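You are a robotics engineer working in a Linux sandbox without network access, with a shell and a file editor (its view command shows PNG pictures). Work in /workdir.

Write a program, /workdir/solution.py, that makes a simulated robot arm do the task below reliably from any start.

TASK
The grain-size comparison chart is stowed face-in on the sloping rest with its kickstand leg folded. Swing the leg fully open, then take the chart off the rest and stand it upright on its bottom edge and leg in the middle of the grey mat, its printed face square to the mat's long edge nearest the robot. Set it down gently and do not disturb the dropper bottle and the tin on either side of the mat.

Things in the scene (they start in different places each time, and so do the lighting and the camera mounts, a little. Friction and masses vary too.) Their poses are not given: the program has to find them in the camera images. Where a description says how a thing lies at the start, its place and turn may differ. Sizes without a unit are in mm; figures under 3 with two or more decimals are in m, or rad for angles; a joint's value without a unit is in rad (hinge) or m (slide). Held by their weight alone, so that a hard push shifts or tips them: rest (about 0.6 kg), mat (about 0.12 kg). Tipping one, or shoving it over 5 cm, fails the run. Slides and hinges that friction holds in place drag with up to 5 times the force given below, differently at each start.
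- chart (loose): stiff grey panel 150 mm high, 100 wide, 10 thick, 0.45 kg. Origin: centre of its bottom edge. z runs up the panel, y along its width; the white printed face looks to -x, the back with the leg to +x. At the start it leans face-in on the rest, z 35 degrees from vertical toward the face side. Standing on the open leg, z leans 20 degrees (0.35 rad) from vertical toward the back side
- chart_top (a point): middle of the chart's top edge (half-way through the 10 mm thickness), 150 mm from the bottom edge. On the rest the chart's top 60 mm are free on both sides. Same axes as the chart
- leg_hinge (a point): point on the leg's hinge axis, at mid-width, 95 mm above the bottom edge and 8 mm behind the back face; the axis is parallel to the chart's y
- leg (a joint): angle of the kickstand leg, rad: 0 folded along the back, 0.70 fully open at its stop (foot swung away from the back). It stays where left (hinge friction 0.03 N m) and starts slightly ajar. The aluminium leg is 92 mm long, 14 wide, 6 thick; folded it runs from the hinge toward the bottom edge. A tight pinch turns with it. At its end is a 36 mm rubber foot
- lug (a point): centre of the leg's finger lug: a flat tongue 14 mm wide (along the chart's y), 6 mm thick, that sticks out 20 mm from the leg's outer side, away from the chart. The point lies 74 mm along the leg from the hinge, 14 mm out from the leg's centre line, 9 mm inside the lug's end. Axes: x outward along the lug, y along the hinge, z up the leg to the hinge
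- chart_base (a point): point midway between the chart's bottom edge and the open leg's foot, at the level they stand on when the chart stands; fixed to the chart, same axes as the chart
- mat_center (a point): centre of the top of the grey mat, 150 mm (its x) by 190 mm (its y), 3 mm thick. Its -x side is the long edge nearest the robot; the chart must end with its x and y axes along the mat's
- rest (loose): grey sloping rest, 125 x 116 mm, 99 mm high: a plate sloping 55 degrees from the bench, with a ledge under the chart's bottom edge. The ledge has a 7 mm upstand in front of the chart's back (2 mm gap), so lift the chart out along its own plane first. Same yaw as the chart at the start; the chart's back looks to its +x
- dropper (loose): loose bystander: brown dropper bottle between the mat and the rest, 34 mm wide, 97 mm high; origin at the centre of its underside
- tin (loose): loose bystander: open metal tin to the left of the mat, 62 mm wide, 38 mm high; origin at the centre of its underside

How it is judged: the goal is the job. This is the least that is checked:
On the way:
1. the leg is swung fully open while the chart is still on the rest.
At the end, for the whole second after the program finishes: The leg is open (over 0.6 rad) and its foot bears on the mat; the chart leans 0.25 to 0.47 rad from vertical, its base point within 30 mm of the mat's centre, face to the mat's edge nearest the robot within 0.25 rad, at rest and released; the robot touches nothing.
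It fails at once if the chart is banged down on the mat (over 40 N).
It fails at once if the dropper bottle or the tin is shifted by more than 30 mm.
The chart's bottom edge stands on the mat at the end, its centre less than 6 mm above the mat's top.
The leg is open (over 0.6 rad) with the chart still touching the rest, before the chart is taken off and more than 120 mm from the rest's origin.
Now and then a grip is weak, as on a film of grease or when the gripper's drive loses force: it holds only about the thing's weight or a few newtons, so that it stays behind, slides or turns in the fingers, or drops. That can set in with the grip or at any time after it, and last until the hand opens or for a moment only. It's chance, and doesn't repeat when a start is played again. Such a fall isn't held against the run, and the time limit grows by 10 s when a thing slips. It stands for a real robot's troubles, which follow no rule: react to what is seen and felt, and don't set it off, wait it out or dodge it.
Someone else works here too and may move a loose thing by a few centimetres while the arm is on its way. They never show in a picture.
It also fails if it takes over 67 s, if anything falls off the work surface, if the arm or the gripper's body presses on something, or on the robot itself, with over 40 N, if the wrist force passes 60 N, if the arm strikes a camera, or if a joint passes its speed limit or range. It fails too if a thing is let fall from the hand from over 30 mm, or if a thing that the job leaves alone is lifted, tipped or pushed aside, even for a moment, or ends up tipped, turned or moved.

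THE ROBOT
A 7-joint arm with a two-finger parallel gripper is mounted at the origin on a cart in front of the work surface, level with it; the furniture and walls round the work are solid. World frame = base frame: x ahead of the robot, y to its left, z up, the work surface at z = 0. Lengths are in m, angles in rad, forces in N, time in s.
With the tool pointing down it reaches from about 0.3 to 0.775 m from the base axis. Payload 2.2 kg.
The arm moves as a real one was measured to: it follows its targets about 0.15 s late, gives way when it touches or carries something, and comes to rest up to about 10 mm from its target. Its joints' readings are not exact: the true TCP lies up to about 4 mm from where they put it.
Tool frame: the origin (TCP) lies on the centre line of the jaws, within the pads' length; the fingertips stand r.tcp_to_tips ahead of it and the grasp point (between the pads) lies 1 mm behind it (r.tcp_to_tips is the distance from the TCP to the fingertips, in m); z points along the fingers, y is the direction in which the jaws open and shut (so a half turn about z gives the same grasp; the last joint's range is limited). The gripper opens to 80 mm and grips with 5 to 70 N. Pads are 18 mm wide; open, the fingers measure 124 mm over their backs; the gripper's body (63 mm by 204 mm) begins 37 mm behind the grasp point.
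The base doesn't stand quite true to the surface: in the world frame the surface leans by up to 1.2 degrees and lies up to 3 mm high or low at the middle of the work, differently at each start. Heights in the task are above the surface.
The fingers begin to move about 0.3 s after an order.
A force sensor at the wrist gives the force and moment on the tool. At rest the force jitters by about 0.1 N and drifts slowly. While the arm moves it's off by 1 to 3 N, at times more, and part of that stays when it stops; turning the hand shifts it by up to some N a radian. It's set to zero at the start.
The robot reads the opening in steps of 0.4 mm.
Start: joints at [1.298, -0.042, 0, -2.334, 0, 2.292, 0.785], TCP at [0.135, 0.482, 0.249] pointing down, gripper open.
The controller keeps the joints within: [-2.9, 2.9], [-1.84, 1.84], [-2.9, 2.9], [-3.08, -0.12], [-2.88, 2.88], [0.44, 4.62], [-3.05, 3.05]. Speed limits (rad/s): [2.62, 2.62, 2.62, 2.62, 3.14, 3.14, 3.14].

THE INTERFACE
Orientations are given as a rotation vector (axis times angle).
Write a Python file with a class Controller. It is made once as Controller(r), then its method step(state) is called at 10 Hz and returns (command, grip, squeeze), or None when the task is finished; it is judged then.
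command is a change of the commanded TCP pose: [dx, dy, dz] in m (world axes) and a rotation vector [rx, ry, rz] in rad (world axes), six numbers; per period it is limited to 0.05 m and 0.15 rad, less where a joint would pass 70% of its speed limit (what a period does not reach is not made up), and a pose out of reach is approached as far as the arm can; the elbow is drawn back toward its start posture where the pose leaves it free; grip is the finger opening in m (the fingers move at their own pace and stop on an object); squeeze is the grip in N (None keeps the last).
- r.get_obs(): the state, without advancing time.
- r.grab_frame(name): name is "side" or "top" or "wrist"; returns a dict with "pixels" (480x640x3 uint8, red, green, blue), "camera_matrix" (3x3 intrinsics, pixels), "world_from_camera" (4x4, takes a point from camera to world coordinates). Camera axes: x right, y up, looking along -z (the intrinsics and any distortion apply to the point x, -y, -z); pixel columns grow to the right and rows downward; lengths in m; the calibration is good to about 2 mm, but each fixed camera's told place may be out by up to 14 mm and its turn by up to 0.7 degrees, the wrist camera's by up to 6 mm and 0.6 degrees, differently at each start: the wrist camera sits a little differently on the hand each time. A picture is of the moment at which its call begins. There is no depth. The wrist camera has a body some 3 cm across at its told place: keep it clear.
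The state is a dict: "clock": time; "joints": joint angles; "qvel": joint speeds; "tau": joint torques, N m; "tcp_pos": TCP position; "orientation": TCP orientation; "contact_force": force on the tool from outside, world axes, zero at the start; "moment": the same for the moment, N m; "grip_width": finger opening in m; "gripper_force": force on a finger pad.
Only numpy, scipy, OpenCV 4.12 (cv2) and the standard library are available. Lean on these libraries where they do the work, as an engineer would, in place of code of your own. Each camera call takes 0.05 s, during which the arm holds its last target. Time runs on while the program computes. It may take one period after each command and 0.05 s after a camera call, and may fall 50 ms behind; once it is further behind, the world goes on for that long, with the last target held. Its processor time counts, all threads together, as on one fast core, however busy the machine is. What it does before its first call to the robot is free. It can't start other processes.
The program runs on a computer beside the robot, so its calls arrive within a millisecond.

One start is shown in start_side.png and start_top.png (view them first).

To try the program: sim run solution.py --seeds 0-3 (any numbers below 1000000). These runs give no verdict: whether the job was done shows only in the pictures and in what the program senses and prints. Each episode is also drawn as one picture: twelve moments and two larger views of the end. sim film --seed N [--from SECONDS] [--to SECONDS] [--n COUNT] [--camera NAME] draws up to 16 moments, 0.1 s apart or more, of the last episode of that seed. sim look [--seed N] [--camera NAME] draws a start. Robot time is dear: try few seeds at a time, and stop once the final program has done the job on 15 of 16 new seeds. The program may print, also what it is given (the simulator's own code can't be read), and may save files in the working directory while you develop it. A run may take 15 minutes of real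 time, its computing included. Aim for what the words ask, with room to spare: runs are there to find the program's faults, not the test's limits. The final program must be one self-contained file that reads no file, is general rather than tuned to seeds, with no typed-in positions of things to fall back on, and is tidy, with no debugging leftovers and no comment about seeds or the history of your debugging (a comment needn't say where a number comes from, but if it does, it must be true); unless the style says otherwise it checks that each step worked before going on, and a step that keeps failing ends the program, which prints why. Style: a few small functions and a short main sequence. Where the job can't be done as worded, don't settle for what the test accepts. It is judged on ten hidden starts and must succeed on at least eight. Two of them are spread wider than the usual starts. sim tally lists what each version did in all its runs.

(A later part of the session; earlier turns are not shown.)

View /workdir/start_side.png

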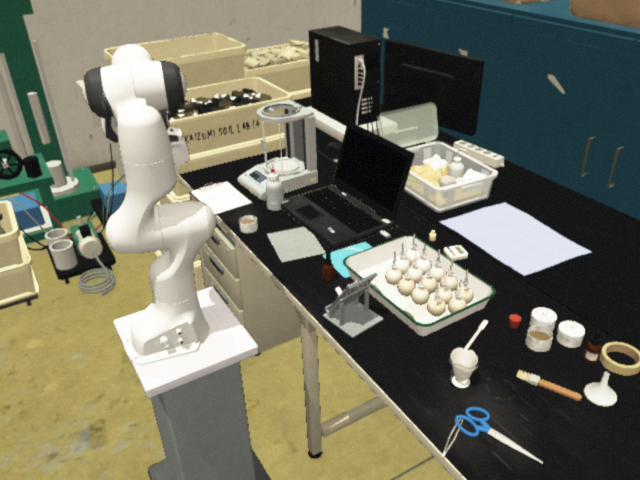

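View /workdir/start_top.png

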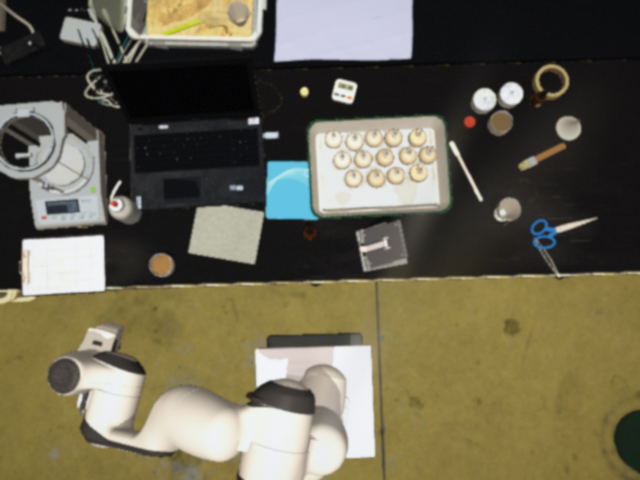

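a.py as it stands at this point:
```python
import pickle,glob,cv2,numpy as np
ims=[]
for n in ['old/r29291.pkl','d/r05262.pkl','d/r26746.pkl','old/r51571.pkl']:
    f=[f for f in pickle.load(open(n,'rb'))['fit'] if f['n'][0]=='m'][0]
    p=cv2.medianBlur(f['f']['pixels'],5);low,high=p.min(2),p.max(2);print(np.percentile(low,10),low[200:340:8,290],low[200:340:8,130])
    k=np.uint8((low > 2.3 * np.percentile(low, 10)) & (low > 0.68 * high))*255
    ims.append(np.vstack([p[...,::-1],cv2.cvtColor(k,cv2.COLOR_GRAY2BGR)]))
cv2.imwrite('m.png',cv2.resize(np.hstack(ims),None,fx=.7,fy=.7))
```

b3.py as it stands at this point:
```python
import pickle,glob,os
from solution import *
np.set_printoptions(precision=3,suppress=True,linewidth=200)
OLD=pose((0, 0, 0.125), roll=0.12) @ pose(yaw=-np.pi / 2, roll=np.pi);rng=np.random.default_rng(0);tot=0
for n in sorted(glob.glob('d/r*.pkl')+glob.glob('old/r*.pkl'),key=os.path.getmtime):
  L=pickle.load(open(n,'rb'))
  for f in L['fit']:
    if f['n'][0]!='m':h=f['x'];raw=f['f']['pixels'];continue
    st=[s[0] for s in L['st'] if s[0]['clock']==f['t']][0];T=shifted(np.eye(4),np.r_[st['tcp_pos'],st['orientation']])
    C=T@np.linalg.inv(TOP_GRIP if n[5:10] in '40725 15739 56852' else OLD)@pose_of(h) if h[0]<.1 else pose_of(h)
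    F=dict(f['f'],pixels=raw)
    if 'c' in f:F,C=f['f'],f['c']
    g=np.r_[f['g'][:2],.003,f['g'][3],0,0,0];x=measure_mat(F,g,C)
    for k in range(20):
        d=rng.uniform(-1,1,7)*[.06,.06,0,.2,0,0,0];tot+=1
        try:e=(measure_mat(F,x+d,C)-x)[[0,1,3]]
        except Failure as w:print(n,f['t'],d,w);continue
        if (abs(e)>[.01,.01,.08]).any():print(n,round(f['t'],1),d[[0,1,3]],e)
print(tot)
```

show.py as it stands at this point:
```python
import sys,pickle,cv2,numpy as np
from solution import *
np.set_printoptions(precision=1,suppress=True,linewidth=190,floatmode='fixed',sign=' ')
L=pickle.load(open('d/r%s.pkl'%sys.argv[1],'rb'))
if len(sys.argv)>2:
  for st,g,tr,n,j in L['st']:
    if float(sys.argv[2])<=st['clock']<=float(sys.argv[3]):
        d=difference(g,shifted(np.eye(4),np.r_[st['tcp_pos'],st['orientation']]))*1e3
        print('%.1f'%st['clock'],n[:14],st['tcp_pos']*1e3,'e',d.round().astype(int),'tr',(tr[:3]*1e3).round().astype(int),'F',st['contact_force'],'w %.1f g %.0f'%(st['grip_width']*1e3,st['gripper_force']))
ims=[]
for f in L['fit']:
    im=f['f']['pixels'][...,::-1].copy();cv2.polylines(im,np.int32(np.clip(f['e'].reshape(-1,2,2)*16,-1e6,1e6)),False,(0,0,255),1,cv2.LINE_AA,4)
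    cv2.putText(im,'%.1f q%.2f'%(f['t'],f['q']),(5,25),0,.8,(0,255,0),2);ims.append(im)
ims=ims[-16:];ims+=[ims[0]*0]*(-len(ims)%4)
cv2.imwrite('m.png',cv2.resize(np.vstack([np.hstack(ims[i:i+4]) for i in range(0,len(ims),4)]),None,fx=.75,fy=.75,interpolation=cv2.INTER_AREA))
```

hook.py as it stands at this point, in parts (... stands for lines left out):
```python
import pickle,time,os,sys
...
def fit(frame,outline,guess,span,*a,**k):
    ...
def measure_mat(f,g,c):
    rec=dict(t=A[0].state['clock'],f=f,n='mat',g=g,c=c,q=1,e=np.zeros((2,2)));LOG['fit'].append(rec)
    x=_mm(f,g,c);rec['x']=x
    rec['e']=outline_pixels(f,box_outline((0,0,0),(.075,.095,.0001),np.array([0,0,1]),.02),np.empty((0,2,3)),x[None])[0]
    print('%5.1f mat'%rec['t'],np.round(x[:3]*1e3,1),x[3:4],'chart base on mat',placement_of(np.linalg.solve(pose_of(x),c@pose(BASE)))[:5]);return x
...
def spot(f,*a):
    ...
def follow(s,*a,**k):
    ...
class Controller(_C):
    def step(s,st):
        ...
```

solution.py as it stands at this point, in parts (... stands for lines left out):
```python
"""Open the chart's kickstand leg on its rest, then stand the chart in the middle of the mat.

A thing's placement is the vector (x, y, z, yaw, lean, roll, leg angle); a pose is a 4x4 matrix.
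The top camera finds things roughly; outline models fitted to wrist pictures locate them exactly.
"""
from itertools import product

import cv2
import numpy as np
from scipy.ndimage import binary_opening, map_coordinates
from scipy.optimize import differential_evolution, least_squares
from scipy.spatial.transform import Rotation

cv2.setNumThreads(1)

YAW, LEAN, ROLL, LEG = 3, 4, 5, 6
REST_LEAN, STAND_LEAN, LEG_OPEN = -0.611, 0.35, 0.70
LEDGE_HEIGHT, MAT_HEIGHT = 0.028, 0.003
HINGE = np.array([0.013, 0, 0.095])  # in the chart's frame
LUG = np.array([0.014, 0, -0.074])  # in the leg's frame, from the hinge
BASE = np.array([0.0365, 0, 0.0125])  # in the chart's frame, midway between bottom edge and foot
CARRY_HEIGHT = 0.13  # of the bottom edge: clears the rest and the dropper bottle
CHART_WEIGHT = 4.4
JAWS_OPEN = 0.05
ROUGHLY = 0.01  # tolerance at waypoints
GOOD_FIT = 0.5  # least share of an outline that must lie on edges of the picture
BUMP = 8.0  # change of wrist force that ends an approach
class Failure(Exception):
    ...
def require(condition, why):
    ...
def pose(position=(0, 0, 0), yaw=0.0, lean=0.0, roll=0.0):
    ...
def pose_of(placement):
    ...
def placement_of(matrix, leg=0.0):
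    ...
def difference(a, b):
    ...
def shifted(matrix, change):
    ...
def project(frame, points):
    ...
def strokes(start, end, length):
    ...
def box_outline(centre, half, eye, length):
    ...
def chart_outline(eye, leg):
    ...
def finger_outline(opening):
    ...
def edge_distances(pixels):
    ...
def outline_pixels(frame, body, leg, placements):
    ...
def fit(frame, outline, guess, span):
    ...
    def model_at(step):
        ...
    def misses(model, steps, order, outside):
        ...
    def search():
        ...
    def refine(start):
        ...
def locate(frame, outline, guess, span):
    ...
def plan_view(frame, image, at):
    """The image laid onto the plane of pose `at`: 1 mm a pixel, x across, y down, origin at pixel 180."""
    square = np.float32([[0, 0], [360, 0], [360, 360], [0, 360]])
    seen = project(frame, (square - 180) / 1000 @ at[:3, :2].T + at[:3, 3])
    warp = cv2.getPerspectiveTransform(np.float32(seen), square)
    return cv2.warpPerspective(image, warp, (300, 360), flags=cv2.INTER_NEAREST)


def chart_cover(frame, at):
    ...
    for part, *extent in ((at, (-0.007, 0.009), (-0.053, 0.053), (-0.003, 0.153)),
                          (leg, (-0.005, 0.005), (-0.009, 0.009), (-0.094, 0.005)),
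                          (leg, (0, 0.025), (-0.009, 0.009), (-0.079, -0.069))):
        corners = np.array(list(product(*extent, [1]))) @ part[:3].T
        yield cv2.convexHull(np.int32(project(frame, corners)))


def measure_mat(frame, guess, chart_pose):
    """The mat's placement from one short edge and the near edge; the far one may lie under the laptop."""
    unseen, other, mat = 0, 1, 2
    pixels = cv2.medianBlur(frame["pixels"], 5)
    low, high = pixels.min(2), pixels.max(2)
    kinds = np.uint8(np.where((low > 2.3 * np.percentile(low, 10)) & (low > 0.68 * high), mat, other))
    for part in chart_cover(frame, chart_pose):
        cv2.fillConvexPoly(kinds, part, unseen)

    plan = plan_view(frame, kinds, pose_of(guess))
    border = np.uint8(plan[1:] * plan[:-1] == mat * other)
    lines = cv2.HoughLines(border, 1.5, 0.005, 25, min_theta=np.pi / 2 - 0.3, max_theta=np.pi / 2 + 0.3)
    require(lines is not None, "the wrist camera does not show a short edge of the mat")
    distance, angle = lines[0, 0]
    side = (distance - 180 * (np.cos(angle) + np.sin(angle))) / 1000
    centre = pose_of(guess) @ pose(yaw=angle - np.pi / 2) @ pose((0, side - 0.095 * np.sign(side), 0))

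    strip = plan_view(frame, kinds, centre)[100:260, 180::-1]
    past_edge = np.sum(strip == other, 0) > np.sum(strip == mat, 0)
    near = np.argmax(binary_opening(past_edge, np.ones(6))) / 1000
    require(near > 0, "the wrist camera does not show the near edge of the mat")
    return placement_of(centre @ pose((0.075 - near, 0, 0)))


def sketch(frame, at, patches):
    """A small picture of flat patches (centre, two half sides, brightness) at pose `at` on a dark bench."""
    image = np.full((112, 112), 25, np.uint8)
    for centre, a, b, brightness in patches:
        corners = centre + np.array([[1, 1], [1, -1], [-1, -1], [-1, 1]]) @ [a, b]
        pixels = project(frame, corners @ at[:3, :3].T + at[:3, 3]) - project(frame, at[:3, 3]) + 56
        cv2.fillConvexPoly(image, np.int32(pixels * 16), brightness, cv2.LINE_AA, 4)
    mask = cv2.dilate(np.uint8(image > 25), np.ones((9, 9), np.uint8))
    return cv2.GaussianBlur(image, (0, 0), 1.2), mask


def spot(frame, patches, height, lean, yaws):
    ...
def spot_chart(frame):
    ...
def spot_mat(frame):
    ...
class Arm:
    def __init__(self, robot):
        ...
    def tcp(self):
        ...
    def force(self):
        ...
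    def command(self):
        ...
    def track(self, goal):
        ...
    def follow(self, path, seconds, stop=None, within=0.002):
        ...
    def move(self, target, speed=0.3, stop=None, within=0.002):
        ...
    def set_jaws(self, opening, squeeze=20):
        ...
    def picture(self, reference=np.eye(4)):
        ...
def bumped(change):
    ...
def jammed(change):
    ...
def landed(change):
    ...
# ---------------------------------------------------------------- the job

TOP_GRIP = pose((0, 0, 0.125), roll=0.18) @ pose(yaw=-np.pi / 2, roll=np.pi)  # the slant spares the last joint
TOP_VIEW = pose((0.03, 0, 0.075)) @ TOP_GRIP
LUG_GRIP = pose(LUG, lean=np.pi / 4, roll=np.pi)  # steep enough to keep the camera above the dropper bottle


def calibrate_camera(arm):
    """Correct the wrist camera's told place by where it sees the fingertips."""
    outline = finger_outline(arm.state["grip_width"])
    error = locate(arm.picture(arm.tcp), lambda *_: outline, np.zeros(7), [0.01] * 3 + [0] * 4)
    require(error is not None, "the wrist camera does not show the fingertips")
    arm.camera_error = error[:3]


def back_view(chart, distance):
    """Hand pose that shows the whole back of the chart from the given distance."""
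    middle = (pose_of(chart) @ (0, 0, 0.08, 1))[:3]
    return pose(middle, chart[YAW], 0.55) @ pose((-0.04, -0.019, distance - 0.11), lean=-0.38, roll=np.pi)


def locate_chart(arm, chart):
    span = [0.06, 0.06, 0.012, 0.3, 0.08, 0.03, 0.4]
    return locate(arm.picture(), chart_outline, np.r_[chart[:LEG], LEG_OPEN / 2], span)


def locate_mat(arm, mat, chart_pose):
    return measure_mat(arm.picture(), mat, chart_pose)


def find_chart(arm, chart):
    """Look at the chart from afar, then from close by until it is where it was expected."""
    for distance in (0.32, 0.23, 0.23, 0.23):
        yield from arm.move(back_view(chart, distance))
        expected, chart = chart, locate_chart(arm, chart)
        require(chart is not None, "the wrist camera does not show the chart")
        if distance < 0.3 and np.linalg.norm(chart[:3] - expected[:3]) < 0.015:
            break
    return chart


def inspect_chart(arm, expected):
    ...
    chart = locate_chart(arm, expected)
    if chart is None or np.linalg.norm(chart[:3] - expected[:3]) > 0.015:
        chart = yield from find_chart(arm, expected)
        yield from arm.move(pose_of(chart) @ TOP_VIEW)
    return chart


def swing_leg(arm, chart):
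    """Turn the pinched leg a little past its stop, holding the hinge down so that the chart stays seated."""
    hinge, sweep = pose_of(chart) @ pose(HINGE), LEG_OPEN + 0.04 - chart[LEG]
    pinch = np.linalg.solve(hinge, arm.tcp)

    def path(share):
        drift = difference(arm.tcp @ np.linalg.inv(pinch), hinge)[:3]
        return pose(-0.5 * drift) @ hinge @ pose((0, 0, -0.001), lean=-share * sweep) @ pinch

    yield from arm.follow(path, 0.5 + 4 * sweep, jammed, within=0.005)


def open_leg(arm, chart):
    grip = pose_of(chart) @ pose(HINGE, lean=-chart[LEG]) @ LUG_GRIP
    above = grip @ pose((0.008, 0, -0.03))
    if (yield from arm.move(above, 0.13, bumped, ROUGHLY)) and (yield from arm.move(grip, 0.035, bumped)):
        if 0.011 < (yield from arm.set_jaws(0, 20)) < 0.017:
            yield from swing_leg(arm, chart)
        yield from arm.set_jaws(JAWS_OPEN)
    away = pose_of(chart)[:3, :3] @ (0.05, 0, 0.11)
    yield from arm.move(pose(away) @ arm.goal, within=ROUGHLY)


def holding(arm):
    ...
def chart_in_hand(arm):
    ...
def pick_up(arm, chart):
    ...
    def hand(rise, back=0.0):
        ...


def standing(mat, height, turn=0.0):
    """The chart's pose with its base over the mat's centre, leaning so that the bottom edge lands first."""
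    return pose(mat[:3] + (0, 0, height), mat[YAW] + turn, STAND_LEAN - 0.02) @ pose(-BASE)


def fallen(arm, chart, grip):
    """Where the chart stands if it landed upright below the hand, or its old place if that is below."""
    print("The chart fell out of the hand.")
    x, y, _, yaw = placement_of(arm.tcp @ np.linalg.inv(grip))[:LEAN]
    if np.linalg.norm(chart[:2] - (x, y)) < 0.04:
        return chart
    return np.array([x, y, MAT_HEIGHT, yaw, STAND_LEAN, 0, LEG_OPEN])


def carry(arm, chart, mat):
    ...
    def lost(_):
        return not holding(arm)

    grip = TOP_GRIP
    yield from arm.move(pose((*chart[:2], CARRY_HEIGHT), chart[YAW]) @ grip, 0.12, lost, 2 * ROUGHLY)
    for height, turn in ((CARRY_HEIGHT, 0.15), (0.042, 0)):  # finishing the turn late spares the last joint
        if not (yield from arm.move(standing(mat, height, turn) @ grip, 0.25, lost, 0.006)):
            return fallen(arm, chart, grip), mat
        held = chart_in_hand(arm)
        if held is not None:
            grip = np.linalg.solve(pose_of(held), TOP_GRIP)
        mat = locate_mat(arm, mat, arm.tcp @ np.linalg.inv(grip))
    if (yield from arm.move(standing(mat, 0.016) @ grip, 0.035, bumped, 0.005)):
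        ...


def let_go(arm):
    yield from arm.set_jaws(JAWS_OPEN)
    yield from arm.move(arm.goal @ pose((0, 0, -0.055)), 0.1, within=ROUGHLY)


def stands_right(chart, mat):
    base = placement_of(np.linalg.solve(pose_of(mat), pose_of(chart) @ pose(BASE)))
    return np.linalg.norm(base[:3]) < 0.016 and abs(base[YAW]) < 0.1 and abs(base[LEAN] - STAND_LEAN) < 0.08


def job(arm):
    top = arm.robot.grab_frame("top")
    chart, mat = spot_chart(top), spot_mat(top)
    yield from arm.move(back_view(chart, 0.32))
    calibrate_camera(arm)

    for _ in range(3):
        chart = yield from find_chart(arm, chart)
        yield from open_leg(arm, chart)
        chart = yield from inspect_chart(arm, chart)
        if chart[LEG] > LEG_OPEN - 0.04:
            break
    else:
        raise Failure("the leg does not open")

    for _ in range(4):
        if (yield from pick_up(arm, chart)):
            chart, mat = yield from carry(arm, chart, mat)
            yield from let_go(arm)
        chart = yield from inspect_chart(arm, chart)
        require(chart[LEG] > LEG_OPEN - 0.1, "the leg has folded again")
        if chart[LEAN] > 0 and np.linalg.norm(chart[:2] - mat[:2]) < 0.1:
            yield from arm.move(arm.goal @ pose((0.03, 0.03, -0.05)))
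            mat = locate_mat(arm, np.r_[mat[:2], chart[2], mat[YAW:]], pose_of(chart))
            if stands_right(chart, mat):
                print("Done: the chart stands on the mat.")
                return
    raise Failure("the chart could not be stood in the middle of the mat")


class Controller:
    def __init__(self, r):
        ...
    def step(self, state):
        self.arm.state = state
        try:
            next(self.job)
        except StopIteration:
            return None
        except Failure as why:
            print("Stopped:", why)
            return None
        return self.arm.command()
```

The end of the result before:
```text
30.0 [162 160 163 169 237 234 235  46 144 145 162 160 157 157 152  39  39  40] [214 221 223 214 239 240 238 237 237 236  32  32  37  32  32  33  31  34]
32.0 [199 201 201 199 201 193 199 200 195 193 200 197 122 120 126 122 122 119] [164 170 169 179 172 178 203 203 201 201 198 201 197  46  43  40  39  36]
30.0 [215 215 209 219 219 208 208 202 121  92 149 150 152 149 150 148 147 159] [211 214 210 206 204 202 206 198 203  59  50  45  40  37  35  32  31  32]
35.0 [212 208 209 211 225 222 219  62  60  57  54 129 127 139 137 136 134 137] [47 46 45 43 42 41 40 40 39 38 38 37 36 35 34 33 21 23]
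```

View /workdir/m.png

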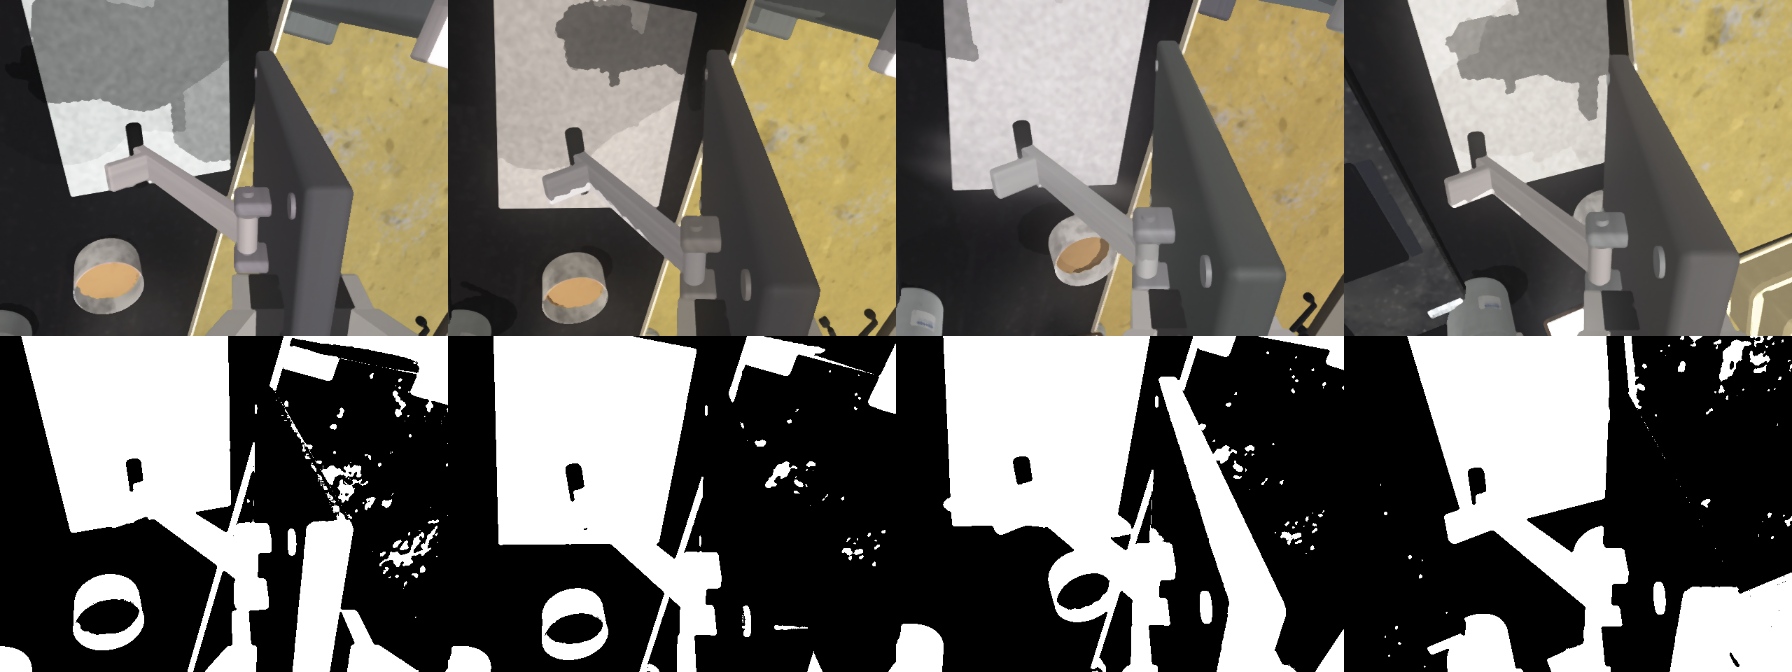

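```bash
cd /workdir; python3 - <<'E'
s=open('solution.py').read()
def rep(a,b):
    global s
    assert s.count(a)==1,a
    s=s.replace(a,b)
def between(a,b,new):
    global s
    i=s.index(a);j=s.index(b,i);s=s[:i]+new+s[j:]
between("def measure_mat","def sketch",'''def pixel_kinds(frame, chart_pose):
    """MAT where grey and brighter than the bench; UNSURE behind the chart and at soft borders; else OTHER."""
    pixels, box = cv2.medianBlur(frame["pixels"], 5), np.ones((7, 7))
    low, high = pixels.min(2), pixels.max(2)
    kinds = np.uint8(np.where((low > 2.3 * np.percentile(low, 10)) & (low > 0.68 * high), MAT, OTHER))
    kinds = cv2.morphologyEx(kinds, cv2.MORPH_OPEN, box, iterations=2)
    soft = cv2.dilate(low, box) < 1.3 * cv2.erode(low, box)
    kinds[soft & (cv2.morphologyEx(kinds, cv2.MORPH_GRADIENT, None) > 0)] = UNSURE
    for part in chart_cover(frame, chart_pose):
        cv2.fillConvexPoly(kinds, part, UNSURE)
    return kinds


def measure_mat(frame, guess, chart_pose):
    """The mat's placement, or None, from a short edge and the near edge; the far one may be under the laptop."""
    kinds = pixel_kinds(frame, chart_pose)
    plan = plan_view(frame, kinds, pose_of(guess))
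    border = np.uint8(plan[1:] * plan[:-1] == MAT * OTHER)
    lines = cv2.HoughLines(border, 1.5, 0.005, 25, min_theta=np.pi / 2 - 0.3, max_theta=np.pi / 2 + 0.3)
    if lines is None:
        return None
    distance, angle = lines[0, 0]
    side = (distance - 180 * (np.cos(angle) + np.sin(angle))) / 1000
    centre = pose_of(guess) @ pose(yaw=angle - np.pi / 2) @ pose((0, side - 0.095 * np.sign(side), 0))

    toward_robot = plan_view(frame, kinds, centre)[100:260, 200::-1]
    off_mat = np.sum(toward_robot == OTHER, 0) > np.sum(toward_robot == MAT, 0)
    edge = np.argmax(binary_opening(off_mat, np.ones(6)))
    return placement_of(centre @ pose((0.075 + (20 - edge) / 1000, 0, 0))) if edge else None


''')
rep("(300, 360)","(320, 360)")
rep("YAW, LEAN, ROLL, LEG = 3, 4, 5, 6\n","YAW, LEAN, LEG = 3, 4, 6\nUNSURE, OTHER, MAT = 0, 1, 2\n")
between("def locate_mat","def find_chart","")
rep("        mat = locate_mat(arm, mat, arm.tcp @ np.linalg.inv(grip))\n","""        seen = measure_mat(arm.picture(), mat, arm.tcp @ np.linalg.inv(grip))
        if seen is not None:
            mat = seen
""")
rep("def stands_right",'''def inspect_mat(arm, mat, chart):
    """Measure the mat from where the standing chart hides little of it."""
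    for aside in (0.03, 0.06):
        yield from arm.move(pose_of(chart) @ TOP_VIEW @ pose((aside, 0.03, -0.05)))
        seen = measure_mat(arm.picture(), np.r_[mat[:2], chart[2], mat[YAW:]], pose_of(chart))
        if seen is not None:
            return seen
    raise Failure("the wrist camera does not show the mat's edges")


def stands_right''')
between("            yield from arm.move(arm.goal @ pose((0.03","            if stands_right","            mat = yield from inspect_mat(arm, mat, chart)\n")
rep("The top camera finds things roughly; outline models fitted to wrist pictures locate them exactly.","The top camera finds the chart and the mat roughly; the wrist camera measures them before each step.")
open('solution.py','w').write(s)
h=open('hook.py').read()
h=h.replace("rec['x']=x\n","rec['x']=x\n    if x is None:print('mat NONE');return None\n")
open('hook.py','w').write(h)
E
sed -i 's/except Failure/except TypeError/' b3.py; python3 b3.py; mv d/r*.pkl old/
i=15; for f in A B; do cat solution.py hook.py f$f.py > dev$f.py; sim run dev$f.py --seeds $i| grep -v -e spot -e drawn -e lamb; i=$((i+1)); done
```

```text
old/r45077.pkl 28.025 [ 0.059  0.054 -0.     0.103 -0.     0.     0.   ] unsupported operand type(s) for -: 'NoneType' and 'float'
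old/r45077.pkl 28.025 [ 0.056 -0.058  0.     0.192  0.    -0.     0.   ] unsupported operand type(s) for -: 'NoneType' and 'float'
old/r45077.pkl 29.9167 [ 0.059  0.034 -0.    -0.031  0.    -0.     0.   ] unsupported operand type(s) for -: 'NoneType' and 'float'
old/r37850.pkl 29.7833 [ 0.059 -0.058 -0.    -0.066 -0.     0.    -0.   ] unsupported operand type(s) for -: 'NoneType' and 'float'
old/r42285.pkl 44.425 [ 0.053 -0.047  0.    -0.192 -0.     0.    -0.   ] unsupported operand type(s) for -: 'NoneType' and 'float'
old/r69688.pkl 29.3917 [ 0.055 -0.046 -0.     0.003  0.    -0.    -0.   ] unsupported operand type(s) for -: 'NoneType' and 'float'
old/r69688.pkl 29.3917 [ 0.049 -0.059  0.    -0.14  -0.     0.     0.   ] unsupported operand type(s) for -: 'NoneType' and 'float'
old/r69688.pkl 29.3917 [ 0.054 -0.035 -0.    -0.133 -0.    -0.     0.   ] unsupported operand type(s) for -: 'NoneType' and 'float'
old/r73031.pkl 27.3667 [ 0.058 -0.048  0.     0.086  0.    -0.     0.   ] unsupported operand type(s) for -: 'NoneType' and 'float'
old/r73031.pkl 27.3667 [ 0.059 -0.04   0.    -0.12  -0.     0.    -0.   ] unsupported operand type(s) for -: 'NoneType' and 'float'
old/r36821.pkl 26.9833 [ 0.06   0.04   0.    -0.173  0.     0.    -0.   ] unsupported operand type(s) for -: 'NoneType' and 'float'
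old/r39562.pkl 25.9833 [ 0.057 -0.051 -0.    -0.024 -0.     0.     0.   ] unsupported operand type(s) for -: 'NoneType' and 'float'
old/r51192.pkl 26.5333 [ 0.055 -0.048 -0.    -0.077  0.    -0.     0.   ] unsupported operand type(s) for -: 'NoneType' and 'float'
old/r68256.pkl 26.25 [ 0.06  -0.038  0.    -0.044  0.     0.    -0.   ] unsupported operand type(s) for -: 'NoneType' and 'float'
old/r68256.pkl 26.25 [ 0.057 -0.052  0.     0.195 -0.     0.     0.   ] unsupported operand type(s) for -: 'NoneType' and 'float'
old/r68256.pkl 27.75 [ 0.058 -0.019 -0.     0.061 -0.     0.     0.   ] unsupported operand type(s) for -: 'NoneType' and 'float'
old/r73092.pkl 26.875 [ 0.06  -0.019 -0.    -0.057  0.     0.    -0.   ] unsupported operand type(s) for -: 'NoneType' and 'float'
old/r73092.pkl 28.35 [ 0.06  -0.028 -0.     0.059 -0.     0.    -0.   ] unsupported operand type(s) for -: 'NoneType' and 'float'
old/r81390.pkl 26.175 [ 0.055 -0.054 -0.     0.041  0.    -0.     0.   ] unsupported operand type(s) for -: 'NoneType' and 'float'
old/r81684.pkl 27.2833 [0.056 0.052 0.    0.125 0.    0.    0.   ] unsupported operand type(s) for -: 'NoneType' and 'float'
old/r81684.pkl 28.7583 [ 0.053  0.046 -0.     0.154 -0.    -0.     0.   ] unsupported operand type(s) for -: 'NoneType' and 'float'
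old/r40725.pkl 35.4833 [ 0.056  0.034 -0.    -0.057  0.     0.    -0.   ] unsupported operand type(s) for -: 'NoneType' and 'float'
old/r40725.pkl 35.4833 [ 0.057  0.055 -0.     0.175 -0.     0.     0.   ] unsupported operand type(s) for -: 'NoneType' and 'float'
old/r15739.pkl 25.675 [ 0.054 -0.031 -0.    -0.199  0.     0.     0.   ] unsupported operand type(s) for -: 'NoneType' and 'float'
old/r15739.pkl 25.675 [ 0.056  0.019 -0.    -0.158  0.     0.    -0.   ] unsupported operand type(s) for -: 'NoneType' and 'float'
old/r15739.pkl 39.0333 [ 0.056 -0.052 -0.     0.12   0.     0.     0.   ] unsupported operand type(s) for -: 'NoneType' and 'float'
old/r15739.pkl 39.0333 [ 0.053  0.039  0.     0.098  0.    -0.    -0.   ] unsupported operand type(s) for -: 'NoneType' and 'float'
old/r15739.pkl 45.7083 [ 0.047 -0.049  0.     0.008 -0.    -0.    -0.   ] unsupported operand type(s) for -: 'NoneType' and 'float'
old/r15739.pkl 45.7083 [ 0.057 -0.06   0.     0.037 -0.    -0.     0.   ] unsupported operand type(s) for -: 'NoneType' and 'float'
old/r15739.pkl 45.7083 [ 0.051 -0.053 -0.     0.152  0.    -0.     0.   ] unsupported operand type(s) for -: 'NoneType' and 'float'
old/r15739.pkl 53.25 [ 0.057 -0.024  0.     0.107  0.     0.    -0.   ] unsupported operand type(s) for -: 'NoneType' and 'float'
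old/r15739.pkl 55.0 [ 0.052  0.017 -0.     0.128  0.     0.     0.   ] unsupported operand type(s) for -: 'NoneType' and 'float'
old/r15739.pkl 55.0 [ 0.049 -0.042  0.     0.103 -0.    -0.    -0.   ] unsupported operand type(s) for -: 'NoneType' and 'float'
d/r85111.pkl 27.7167 [ 0.057 -0.034  0.     0.162  0.    -0.     0.   ] unsupported operand type(s) for -: 'NoneType' and 'float'
d/r85111.pkl 27.7167 [ 0.049 -0.051 -0.     0.029  0.     0.     0.   ] unsupported operand type(s) for -: 'NoneType' and 'float'
d/r85111.pkl 35.2 [ 0.055 -0.042 -0.    -0.08   0.    -0.     0.   ] unsupported operand type(s) for -: 'NoneType' and 'float'
d/r88178.pkl 27.9417 [ 0.054  0.041  0.    -0.138  0.     0.     0.   ] unsupported operand type(s) for -: 'NoneType' and 'float'
d/r88178.pkl 29.2 [ 0.057  0.023  0.     0.047  0.    -0.     0.   ] unsupported operand type(s) for -: 'NoneType' and 'float'
d/r26746.pkl 25.8667 [ 0.058 -0.039  0.     0.134 -0.     0.     0.   ] unsupported operand type(s) for -: 'NoneType' and 'float'
d/r26746.pkl 25.8667 [-0.06   0.023 -0.    -0.073  0.    -0.    -0.   ] unsupported operand type(s) for -: 'NoneType' and 'float'
d/r26746.pkl 25.8667 [-0.033 -0.048  0.    -0.182 -0.     0.     0.   ] unsupported operand type(s) for -: 'NoneType' and 'float'
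d/r26746.pkl 25.8667 [ 0.019  0.048  0.    -0.072  0.    -0.     0.   ] unsupported operand type(s) for -: 'NoneType' and 'float'
d/r26746.pkl 25.8667 [ 0.04   0.058 -0.    -0.013 -0.     0.     0.   ] unsupported operand type(s) for -: 'NoneType' and 'float'
d/r26746.pkl 25.8667 [ 0.005  0.015 -0.    -0.139  0.     0.     0.   ] unsupported operand type(s) for -: 'NoneType' and 'float'
d/r26746.pkl 25.8667 [-0.031 -0.028 -0.    -0.133 -0.    -0.    -0.   ] unsupported operand type(s) for -: 'NoneType' and 'float'
d/r26746.pkl 25.8667 [-0.016  0.041 -0.     0.133 -0.     0.    -0.   ] unsupported operand type(s) for -: 'NoneType' and 'float'
d/r37979.pkl 26.7167 [ 0.055  0.012  0.    -0.191 -0.    -0.    -0.   ] unsupported operand type(s) for -: 'NoneType' and 'float'
d/r37979.pkl 34.7167 [ 0.052  0.05   0.    -0.197 -0.     0.     0.   ] unsupported operand type(s) for -: 'NoneType' and 'float'
d/r38326.pkl 26.2833 [ 0.058 -0.027  0.    -0.015  0.    -0.     0.   ] unsupported operand type(s) for -: 'NoneType' and 'float'
d/r38326.pkl 27.5333 [ 0.056 -0.022 -0.    -0.111 -0.    -0.    -0.   ] unsupported operand type(s) for -: 'NoneType' and 'float'
1500
seed 15: ran (45.12 s, 5.77 s of it while the program computed)
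  peaks (forces smoothed over 0.04 s; joint_speed as a share of its limit): {'wrist_N': 6.15, 'joint_speed': 0.37}
  printed:
      4.9 fit chart [ 430.4 -298.    19.9] [ 1.325 -0.631 -0.006  0.168] q 0.97
      6.2 fit chart [ 430.7 -297.6   18.9] [ 1.302 -0.634  0.014  0.183] q 0.95
     17.0 fit chart [ 441.6 -291.9   33.3] [ 1.31  -0.775  0.03   0.666] q 0.61
     20.5 fit chart [ 445.2 -300.4   30.8] [ 1.313 -0.712 -0.01   0.473] q 0.83
     22.6 fit chart [ 445.7 -297.4   33. ] [ 1.32  -0.782 -0.008  0.554] q 0.79
     27.6 fit chart [ 445.2 -299.2   31.7] [ 1.321 -0.771 -0.01   0.702] q 0.86
     29.5 fit chart [ 445.7 -297.3   32.4] [ 1.315 -0.76  -0.006  0.411] q 0.76
     39.5 fit chart [ 436.3 -308.3   29.7] [ 1.407 -0.675 -0.02  -0.038] q 0.42
     42.7 fit chart [ 428.2 -299.8   42.5] [ 1.467 -0.698 -0.019  0.458] q 0.30
    Stopped: the wrist camera does not show the chart
    log 12692
1 run
seed 16: ran (37.13 s, 4.53 s of it while the program computed)
  peaks (forces smoothed over 0.04 s; joint_speed as a share of its limit): {'wrist_N': 14.26, 'joint_speed': 0.55}; upsets: ['mat was moved 20 mm at 24.7 s']
  printed:
      4.4 fit chart [ 414.6 -184.9   30.3] [ 1.365 -0.612 -0.009  0.159] q 1.00
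      5.6 fit chart [ 414.7 -184.3   30.3] [ 1.37  -0.62  -0.013  0.152] q 0.92
     16.7 fit chart [ 411.4 -182.9   31.8] [ 1.387 -0.606 -0.003  0.685] q 0.70
     21.7 fit chart [-0.4 -1.6  0.7] [0.01  0.005 0.001 0.679] q 0.69
     25.3 fit chart [ 0.3  0.5 -2.7] [-0.014 -0.005 -0.009  0.697] q 0.68
     25.3 mat [487.5 223.6   3. ] [-0.1] chart base on mat [-0.025 -0.025  0.127  0.081  0.293]
     26.8 fit chart [  4.4 -19.8 -11.7] [-0.051  0.022 -0.387  0.806] q 0.33
     26.8 mat [488.4 223.1   3. ] [-0.095] chart base on mat [-0.003  0.001  0.048 -0.007  0.345]
     28.3 stopped [-3.349  1.555  9.919] [0.491 0.223 0.149]
     31.6 fit chart [467.  285.2  -4.4] [0.186 0.276 0.002 0.107] q 0.32
     34.8 fit chart [488.4 229.3  -0.7] [0.074 0.427 0.003 0.084] q 0.40
    Stopped: the wrist camera does not show the chart
    log 56309
1 run
```

```bash
cd /workdir; python3 show.py 12692; cp m.png m2.png; python3 show.py 56309 25.5 28.6 | awk 'NR%2'; python3 -c "
import cv2,numpy as np
cv2.imwrite('m.png',np.vstack([cv2.imread('m2.png'),cv2.imread('m.png')[360:]]))"
```

View /workdir/m.png

```text
25.7 carry/move [ 461.4  205.9  250.1] e [ 3  6 -9 26 13  3] tr [ 2  1  7] F [-0.6  2.1 -5.4] w 9.4 g 70
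25.9 carry/move [ 461.2  207.3  246.8] e [ 12   8 -31  24   4 -17] tr [ 3  2  7] F [-0.4  2.1 -4.2] w 9.4 g 70
26.1 carry/move [ 464.1  209.8  227.6] e [ 19   9 -41  18 -19 -37] tr [ 3  2  7] F [-1.2  2.1 -5.4] w 10.2 g 5
26.3 carry/move [ 474.1  214.0  195.6] e [ 15   7 -27  10 -25 -32] tr [ 4  3  7] F [ 0.2  1.9 -6.0] w 10.2 g 5
26.5 carry/move [ 484.9  218.8  177.7] e [  5   3 -12   1 -26  -9] tr [ 6  4  5] F [ 0.1  2.4 -0.1] w 12.9 g 0
26.7 carry/move [ 489.7  221.9  171.8] e [  1   0  -6  -2 -19   0] tr [ 6  4  2] F [-0.0  2.4  0.1] w 12.9 g 0
27.6 carry/move [ 491.7  222.8  170.7] e [-1 -1 -8  1 -9  5] tr [ 6  4  0] F [-0.5  2.2  0.6] w 0.4 g 0
27.8 carry/move [ 492.4  222.8  168.2] e [ -2  -1 -13   2  -7   8] tr [ 5  4 -2] F [-0.3  2.7  0.9] w 0.4 g 0
28.0 carry/move [ 491.9  222.6  158.9] e [ -1  -1 -13   5  -8  14] tr [ 5  3 -3] F [-0.6  3.5 -0.0] w 0.4 g 0
28.2 carry/move [ 491.1  222.5  149.3] e [ 0 -1 -9  7 -9 18] tr [ 4  3 -3] F [-3.0  2.0  6.6] w 0.4 g 3
28.4 let_go/set_jaw [ 490.9  222.7  148.6] e [ 0 -1 -2  3 -9 11] tr [ 4  3 -3] F [-4.0  1.0 11.3] w 0.4 g 4
28.6 let_go/set_jaw [ 491.0  222.8  148.7] e [ 0 -2 -3  1 -8 10] tr [ 4  3 -3] F [-3.9  1.3  9.2] w 0.4 g 4
```

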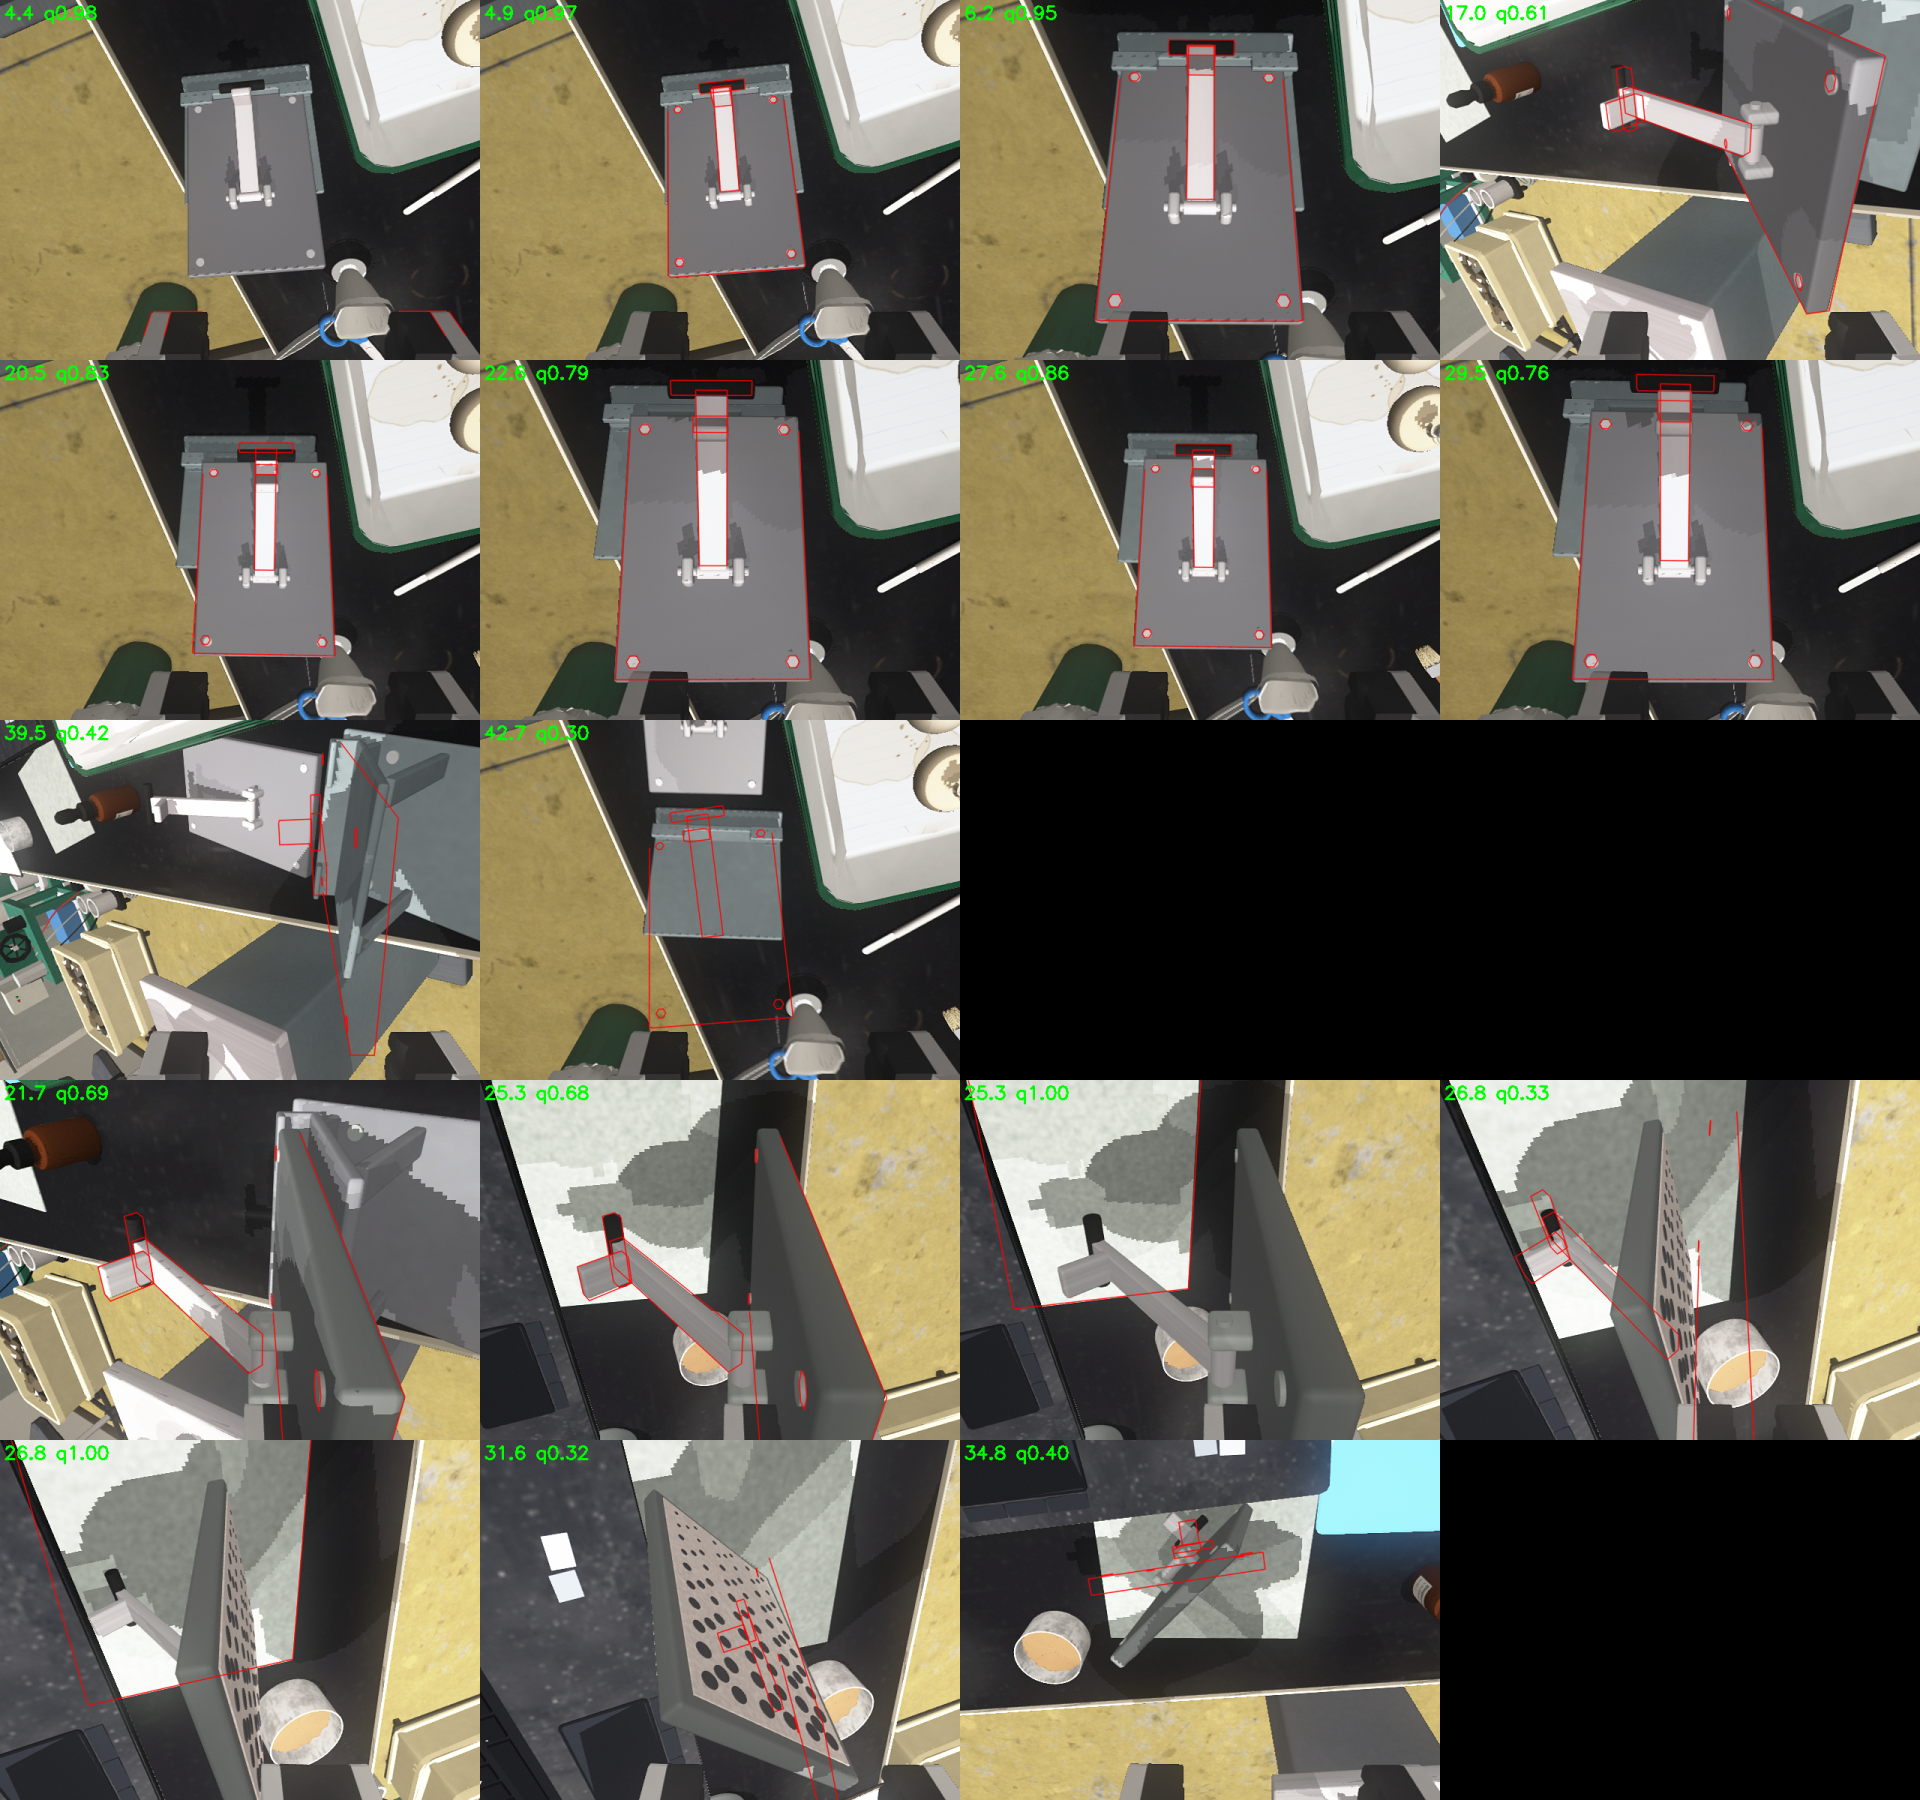

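```bash
cd /workdir; python3 - <<'E'
s=open('solution.py').read()
def rep(a,b):
    global s
    assert s.count(a)==1,a
    s=s.replace(a,b)
def between(a,b,new):
    global s
    i=s.index(a);j=s.index(b,i);s=s[:i]+new+s[j:]
rep("200::-1","180::-1");rep("0.075 + (20 - edge) / 1000","0.075 - edge / 1000")
between("def locate_chart","def swing_leg",'''def lug_grip(chart):
    return pose_of(chart) @ pose(HINGE, lean=-chart[LEG]) @ LUG_GRIP


def look(arm, view, chart, leg_span, yaw_span=0.3):
    """Go to a view and measure the chart from there; None if it is not seen."""
    yield from arm.move(view, 0.2, within=0.003)
    return locate(arm.picture(), chart_outline, chart, [0.06, 0.06, 0.012, yaw_span, 0.08, 0.03, leg_span])


def as_expected(seen, chart):
    return seen is not None and np.linalg.norm(seen[:3] - chart[:3]) < 0.013


def approach_lug(arm, chart):
    """Measure the chart from behind, then make sure from just above the lug that it has not been moved."""
    leg_span = 0.1 if chart[LEG] < 0.3 else 0.01  # from behind, a raised leg's angle does not show
    for _ in range(3):
        chart = yield from look(arm, back_view(chart, 0.23), chart, leg_span)
        require(chart is not None, "the wrist camera does not show the chart")
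        close = yield from look(arm, lug_grip(chart) @ pose((-0.005, 0, -0.08)), chart, leg_span)
        if as_expected(close, chart):
            return chart
    raise Failure("the chart is not where it was measured")


def inspect_chart(arm, chart):
    """Look down the chart from above its top edge, which shows the leg best; on a surprise, from further off."""
    chart = np.r_[chart[:LEG], LEG_OPEN / 2]
    seen = yield from look(arm, pose_of(chart) @ TOP_VIEW, chart, 0.4)
    if as_expected(seen, chart):
        return seen
    chart = yield from look(arm, pose_of(chart) @ pose((0.045, 0, 0.05)) @ TOP_VIEW, chart, 0.4, yaw_span=0.7)
    require(chart is not None, "the chart is not seen where it was left; it may have fallen over")
    seen = yield from look(arm, pose_of(chart) @ TOP_VIEW, chart, 0.2)
    return seen if as_expected(seen, chart) else chart


''')
rep("    grip = pose_of(chart) @ pose(HINGE, lean=-chart[LEG]) @ LUG_GRIP\n    above",'    """Pinch the lug, swing the leg if the pinch is good, and back away."""\n    grip = lug_grip(chart)\n    above')
between("def fallen","def inspect_mat",'''def after_fall(arm, chart, grip):
    """Back off with the jaws shut. Returns where to seek the chart: its old place, or upright below the hand."""
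    print("The chart fell out of the hand.")
    x, y, _, yaw = placement_of(arm.tcp @ np.linalg.inv(grip))[:LEAN]
    yield from arm.move(pose((0, 0, 0.05)) @ arm.goal, within=ROUGHLY)
    yield from arm.set_jaws(JAWS_OPEN)
    if np.linalg.norm(chart[:2] - (x, y)) < 0.04:
        return chart
    return np.array([x, y, MAT_HEIGHT, yaw, STAND_LEAN, 0, LEG_OPEN])


def carry(arm, chart, mat):
    """Take the chart over the bottle, lower it until the mat bears it and let go. Returns where both are."""
    def lost(_):
        return not holding(arm)

    grip = TOP_GRIP
    yield from arm.move(pose((*chart[:2], CARRY_HEIGHT), chart[YAW]) @ grip, 0.12, lost, 2 * ROUGHLY)
    for height, turn in ((CARRY_HEIGHT, 0.15), (0.042, 0)):  # finishing the turn late spares the last joint
        if not (yield from arm.move(standing(mat, height, turn) @ grip, 0.25, lost, 0.006)):
            break
        held = chart_in_hand(arm)
        if held is not None:
            grip = np.linalg.solve(pose_of(held), TOP_GRIP)
        seen = measure_mat(arm.picture(), mat, arm.tcp @ np.linalg.inv(grip))
        if seen is not None:
            mat = seen
    if (yield from arm.move(standing(mat, 0.016) @ grip, 0.035, lambda force: lost(force) or bumped(force), 0.005)):
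        missed = yield from arm.move(standing(mat, -0.02) @ grip, 0.012, lambda force: lost(force) or landed(force))
        require(not missed, "the chart does not meet the mat")
    if not holding(arm):
        return (yield from after_fall(arm, chart, grip)), mat
    yield from arm.set_jaws(JAWS_OPEN)
    yield from arm.move(arm.goal @ pose((0, 0, -0.055)), 0.1, within=ROUGHLY)
    return placement_of(standing(mat, 0), LEG_OPEN), mat


''')
rep("            yield from let_go(arm)\n","")
rep('''    calibrate_camera(arm)

    for _ in range(3):
        chart = yield from find_chart(arm, chart)''','''    calibrate_camera(arm)
    chart = yield from look(arm, arm.goal, chart, leg_span=0.3, yaw_span=0.4)
    require(chart is not None, "the wrist camera does not show the chart")

    for _ in range(3):
        chart = yield from approach_lug(arm, chart)''')
open('solution.py','w').write(s)
E
cat > fA.py <<'E'
# first pinch lets go half-way; first close look finds the chart 25 mm from where it was measured
_cmd=Arm.command;N=[0,0]
_sw=swing_leg
def swing_leg(arm,c):
    N[0]+=1
    for i,_ in enumerate(_sw(arm,c)):
        if N[0]==1 and i==13: arm.jaws=(.02,5)
        yield
_look=look
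def look(*a,**k):
    N[1]+=1;c=yield from _look(*a,**k)
    return c+np.r_[.01,.02,0,0,0,0,0] if N[1]==2 else c
E
i=15; for f in A B; do cat solution.py hook.py f$f.py > dev$f.py; sim run dev$f.py --seeds $i| grep -v -e spot -e drawn -e lamb; i=$((i+1)); done
```

```text
seed 15: ran (53.35 s, 4.45 s of it while the program computed)
  peaks (forces smoothed over 0.04 s; joint_speed as a share of its limit): {'wrist_N': 6.2, 'joint_speed': 0.42}
  printed:
      4.8 fit chart [ 429.4 -297.6   18.9] [ 1.293 -0.638  0.021  0.164] q 0.98
      6.1 fit chart [ 430.5 -297.7   18.7] [ 1.297 -0.63   0.016  0.184] q 0.96
      7.4 fit chart [ 431.6 -298.6   17.3] [ 1.316 -0.62  -0.002  0.169] q 0.89
      8.7 fit chart [ 430.4 -298.    19.5] [ 1.312 -0.63   0.003  0.175] q 0.86
     10.3 fit chart [ 432.1 -298.    17.5] [ 1.322 -0.603 -0.001  0.151] q 0.78
     20.6 fit chart [ 432.1 -292.4   22.3] [ 1.304 -0.645  0.008  0.415] q 0.72
     23.2 fit chart [ 432.5 -297.4   20.1] [ 1.294 -0.646  0.009  0.414] q 0.82
     24.5 fit chart [ 434.3 -295.4   20. ] [ 1.305 -0.648  0.007  0.414] q 0.70
     34.2 fit chart [ 432.9 -292.8   23.9] [ 1.319 -0.653 -0.01   0.678] q 0.73
     38.9 fit chart [-0.8  0.6  0.2] [0.004 0.008 0.013 0.691] q 0.65
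     43.2 fit chart [ 0.3  1.3 -1.9] [-0.005 -0.004  0.004  0.701] q 0.63
     43.2 mat [475.9 231.8   3. ] [0.2] chart base on mat [-0.004  0.001  0.128  0.084  0.315]
     44.4 fit chart [ 0.   0.4 -0.5] [0.003 0.    0.011 0.697] q 0.73
     44.4 mat [476.8 232.9   3. ] [0.195] chart base on mat [-0.005 -0.002  0.045  0.023  0.366]
     47.3 stopped [-0.087 -1.825 -0.84 ] [0.479 0.234 0.125]
     49.9 fit chart [437.7 229.7   3. ] [0.205 0.33  0.023 0.699] q 0.64
     52.0 mat [475.7 233.2   3. ] [0.205] chart base on mat [ 0.001  0.004 -0.     0.     0.33 ]
    Done: the chart stands on the mat.
    log 64890
1 run
seed 16: ran (53.24 s, 4.24 s of it while the program computed)
  peaks (forces smoothed over 0.04 s; joint_speed as a share of its limit): {'wrist_N': 7.08, 'joint_speed': 0.55}; upsets: ['mat was moved 20 mm at 25.5 s']
  printed:
      4.4 fit chart [ 414.7 -185.3   30.2] [ 1.372 -0.605 -0.015  0.161] q 0.99
      5.7 fit chart [ 414.6 -184.6   30.2] [ 1.369 -0.616 -0.012  0.153] q 0.92
      6.9 fit chart [ 414.5 -184.9   29.9] [ 1.356 -0.611  0.002  0.141] q 0.84
     17.4 fit chart [ 411.6 -183.1   30.4] [ 1.372 -0.601  0.005  0.702] q 0.73
     22.5 fit chart [-0.4 -0.8 -0.3] [-0.001 -0.    -0.01   0.695] q 0.69
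     26.1 fit chart [ 0.3 -0.4 -0.7] [-0.008 -0.004 -0.009  0.698] q 0.67
     26.1 mat [487.6 231.    3. ] [-0.31] chart base on mat [-0.016 -0.037  0.128  0.298  0.295]
     27.7 stopped [-0.491  2.531  0.946] [0.49  0.23  0.171]
     27.8 stopped [-0.053  2.864  0.624] [0.49  0.23  0.169]
    The chart fell out of the hand.
     31.3 fit chart [462.8 226.8   4. ] [-0.235  0.31  -0.005  0.611] q 0.76
     32.8 fit chart [462.7 226.6   3.7] [-0.231  0.304 -0.006  0.604] q 0.80
     34.0 fit chart [461.8 227.7   3. ] [-0.239  0.312 -0.003  0.622] q 0.70
     35.9 mat [487.7 223.5   3. ] [-0.11] chart base on mat [ 0.012 -0.004  0.001 -0.129  0.312]
     40.5 fit chart [ 0.6  0.2 -1.3] [-0.01  -0.009 -0.012  0.622] q 0.69
     43.0 fit chart [ 0.8 -0.6 -1. ] [-0.005 -0.01  -0.013  0.622] q 0.66
     43.0 mat [486.7 223.    3. ] [-0.115] chart base on mat [ 0.008 -0.005  0.126  0.123  0.271]
     44.3 fit chart [ 0.9 -0.3 -0.6] [-0.006 -0.01  -0.01   0.616] q 0.66
     44.3 mat [489.7 223.5   3. ] [-0.12] chart base on mat [-0.007 -0.     0.043  0.045  0.358]
     47.4 stopped [-0.161  2.471  0.6  ] [0.493 0.223 0.122]
     50.0 fit chart [449.8 228.7   4.2] [-0.131  0.35  -0.003  0.703] q 0.73
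     51.9 mat [487.7 223.2   4.2] [-0.105] chart base on mat [ 0.     0.    -0.001 -0.026  0.35 ]
    Done: the chart stands on the mat.
    log 12622
1 run
```

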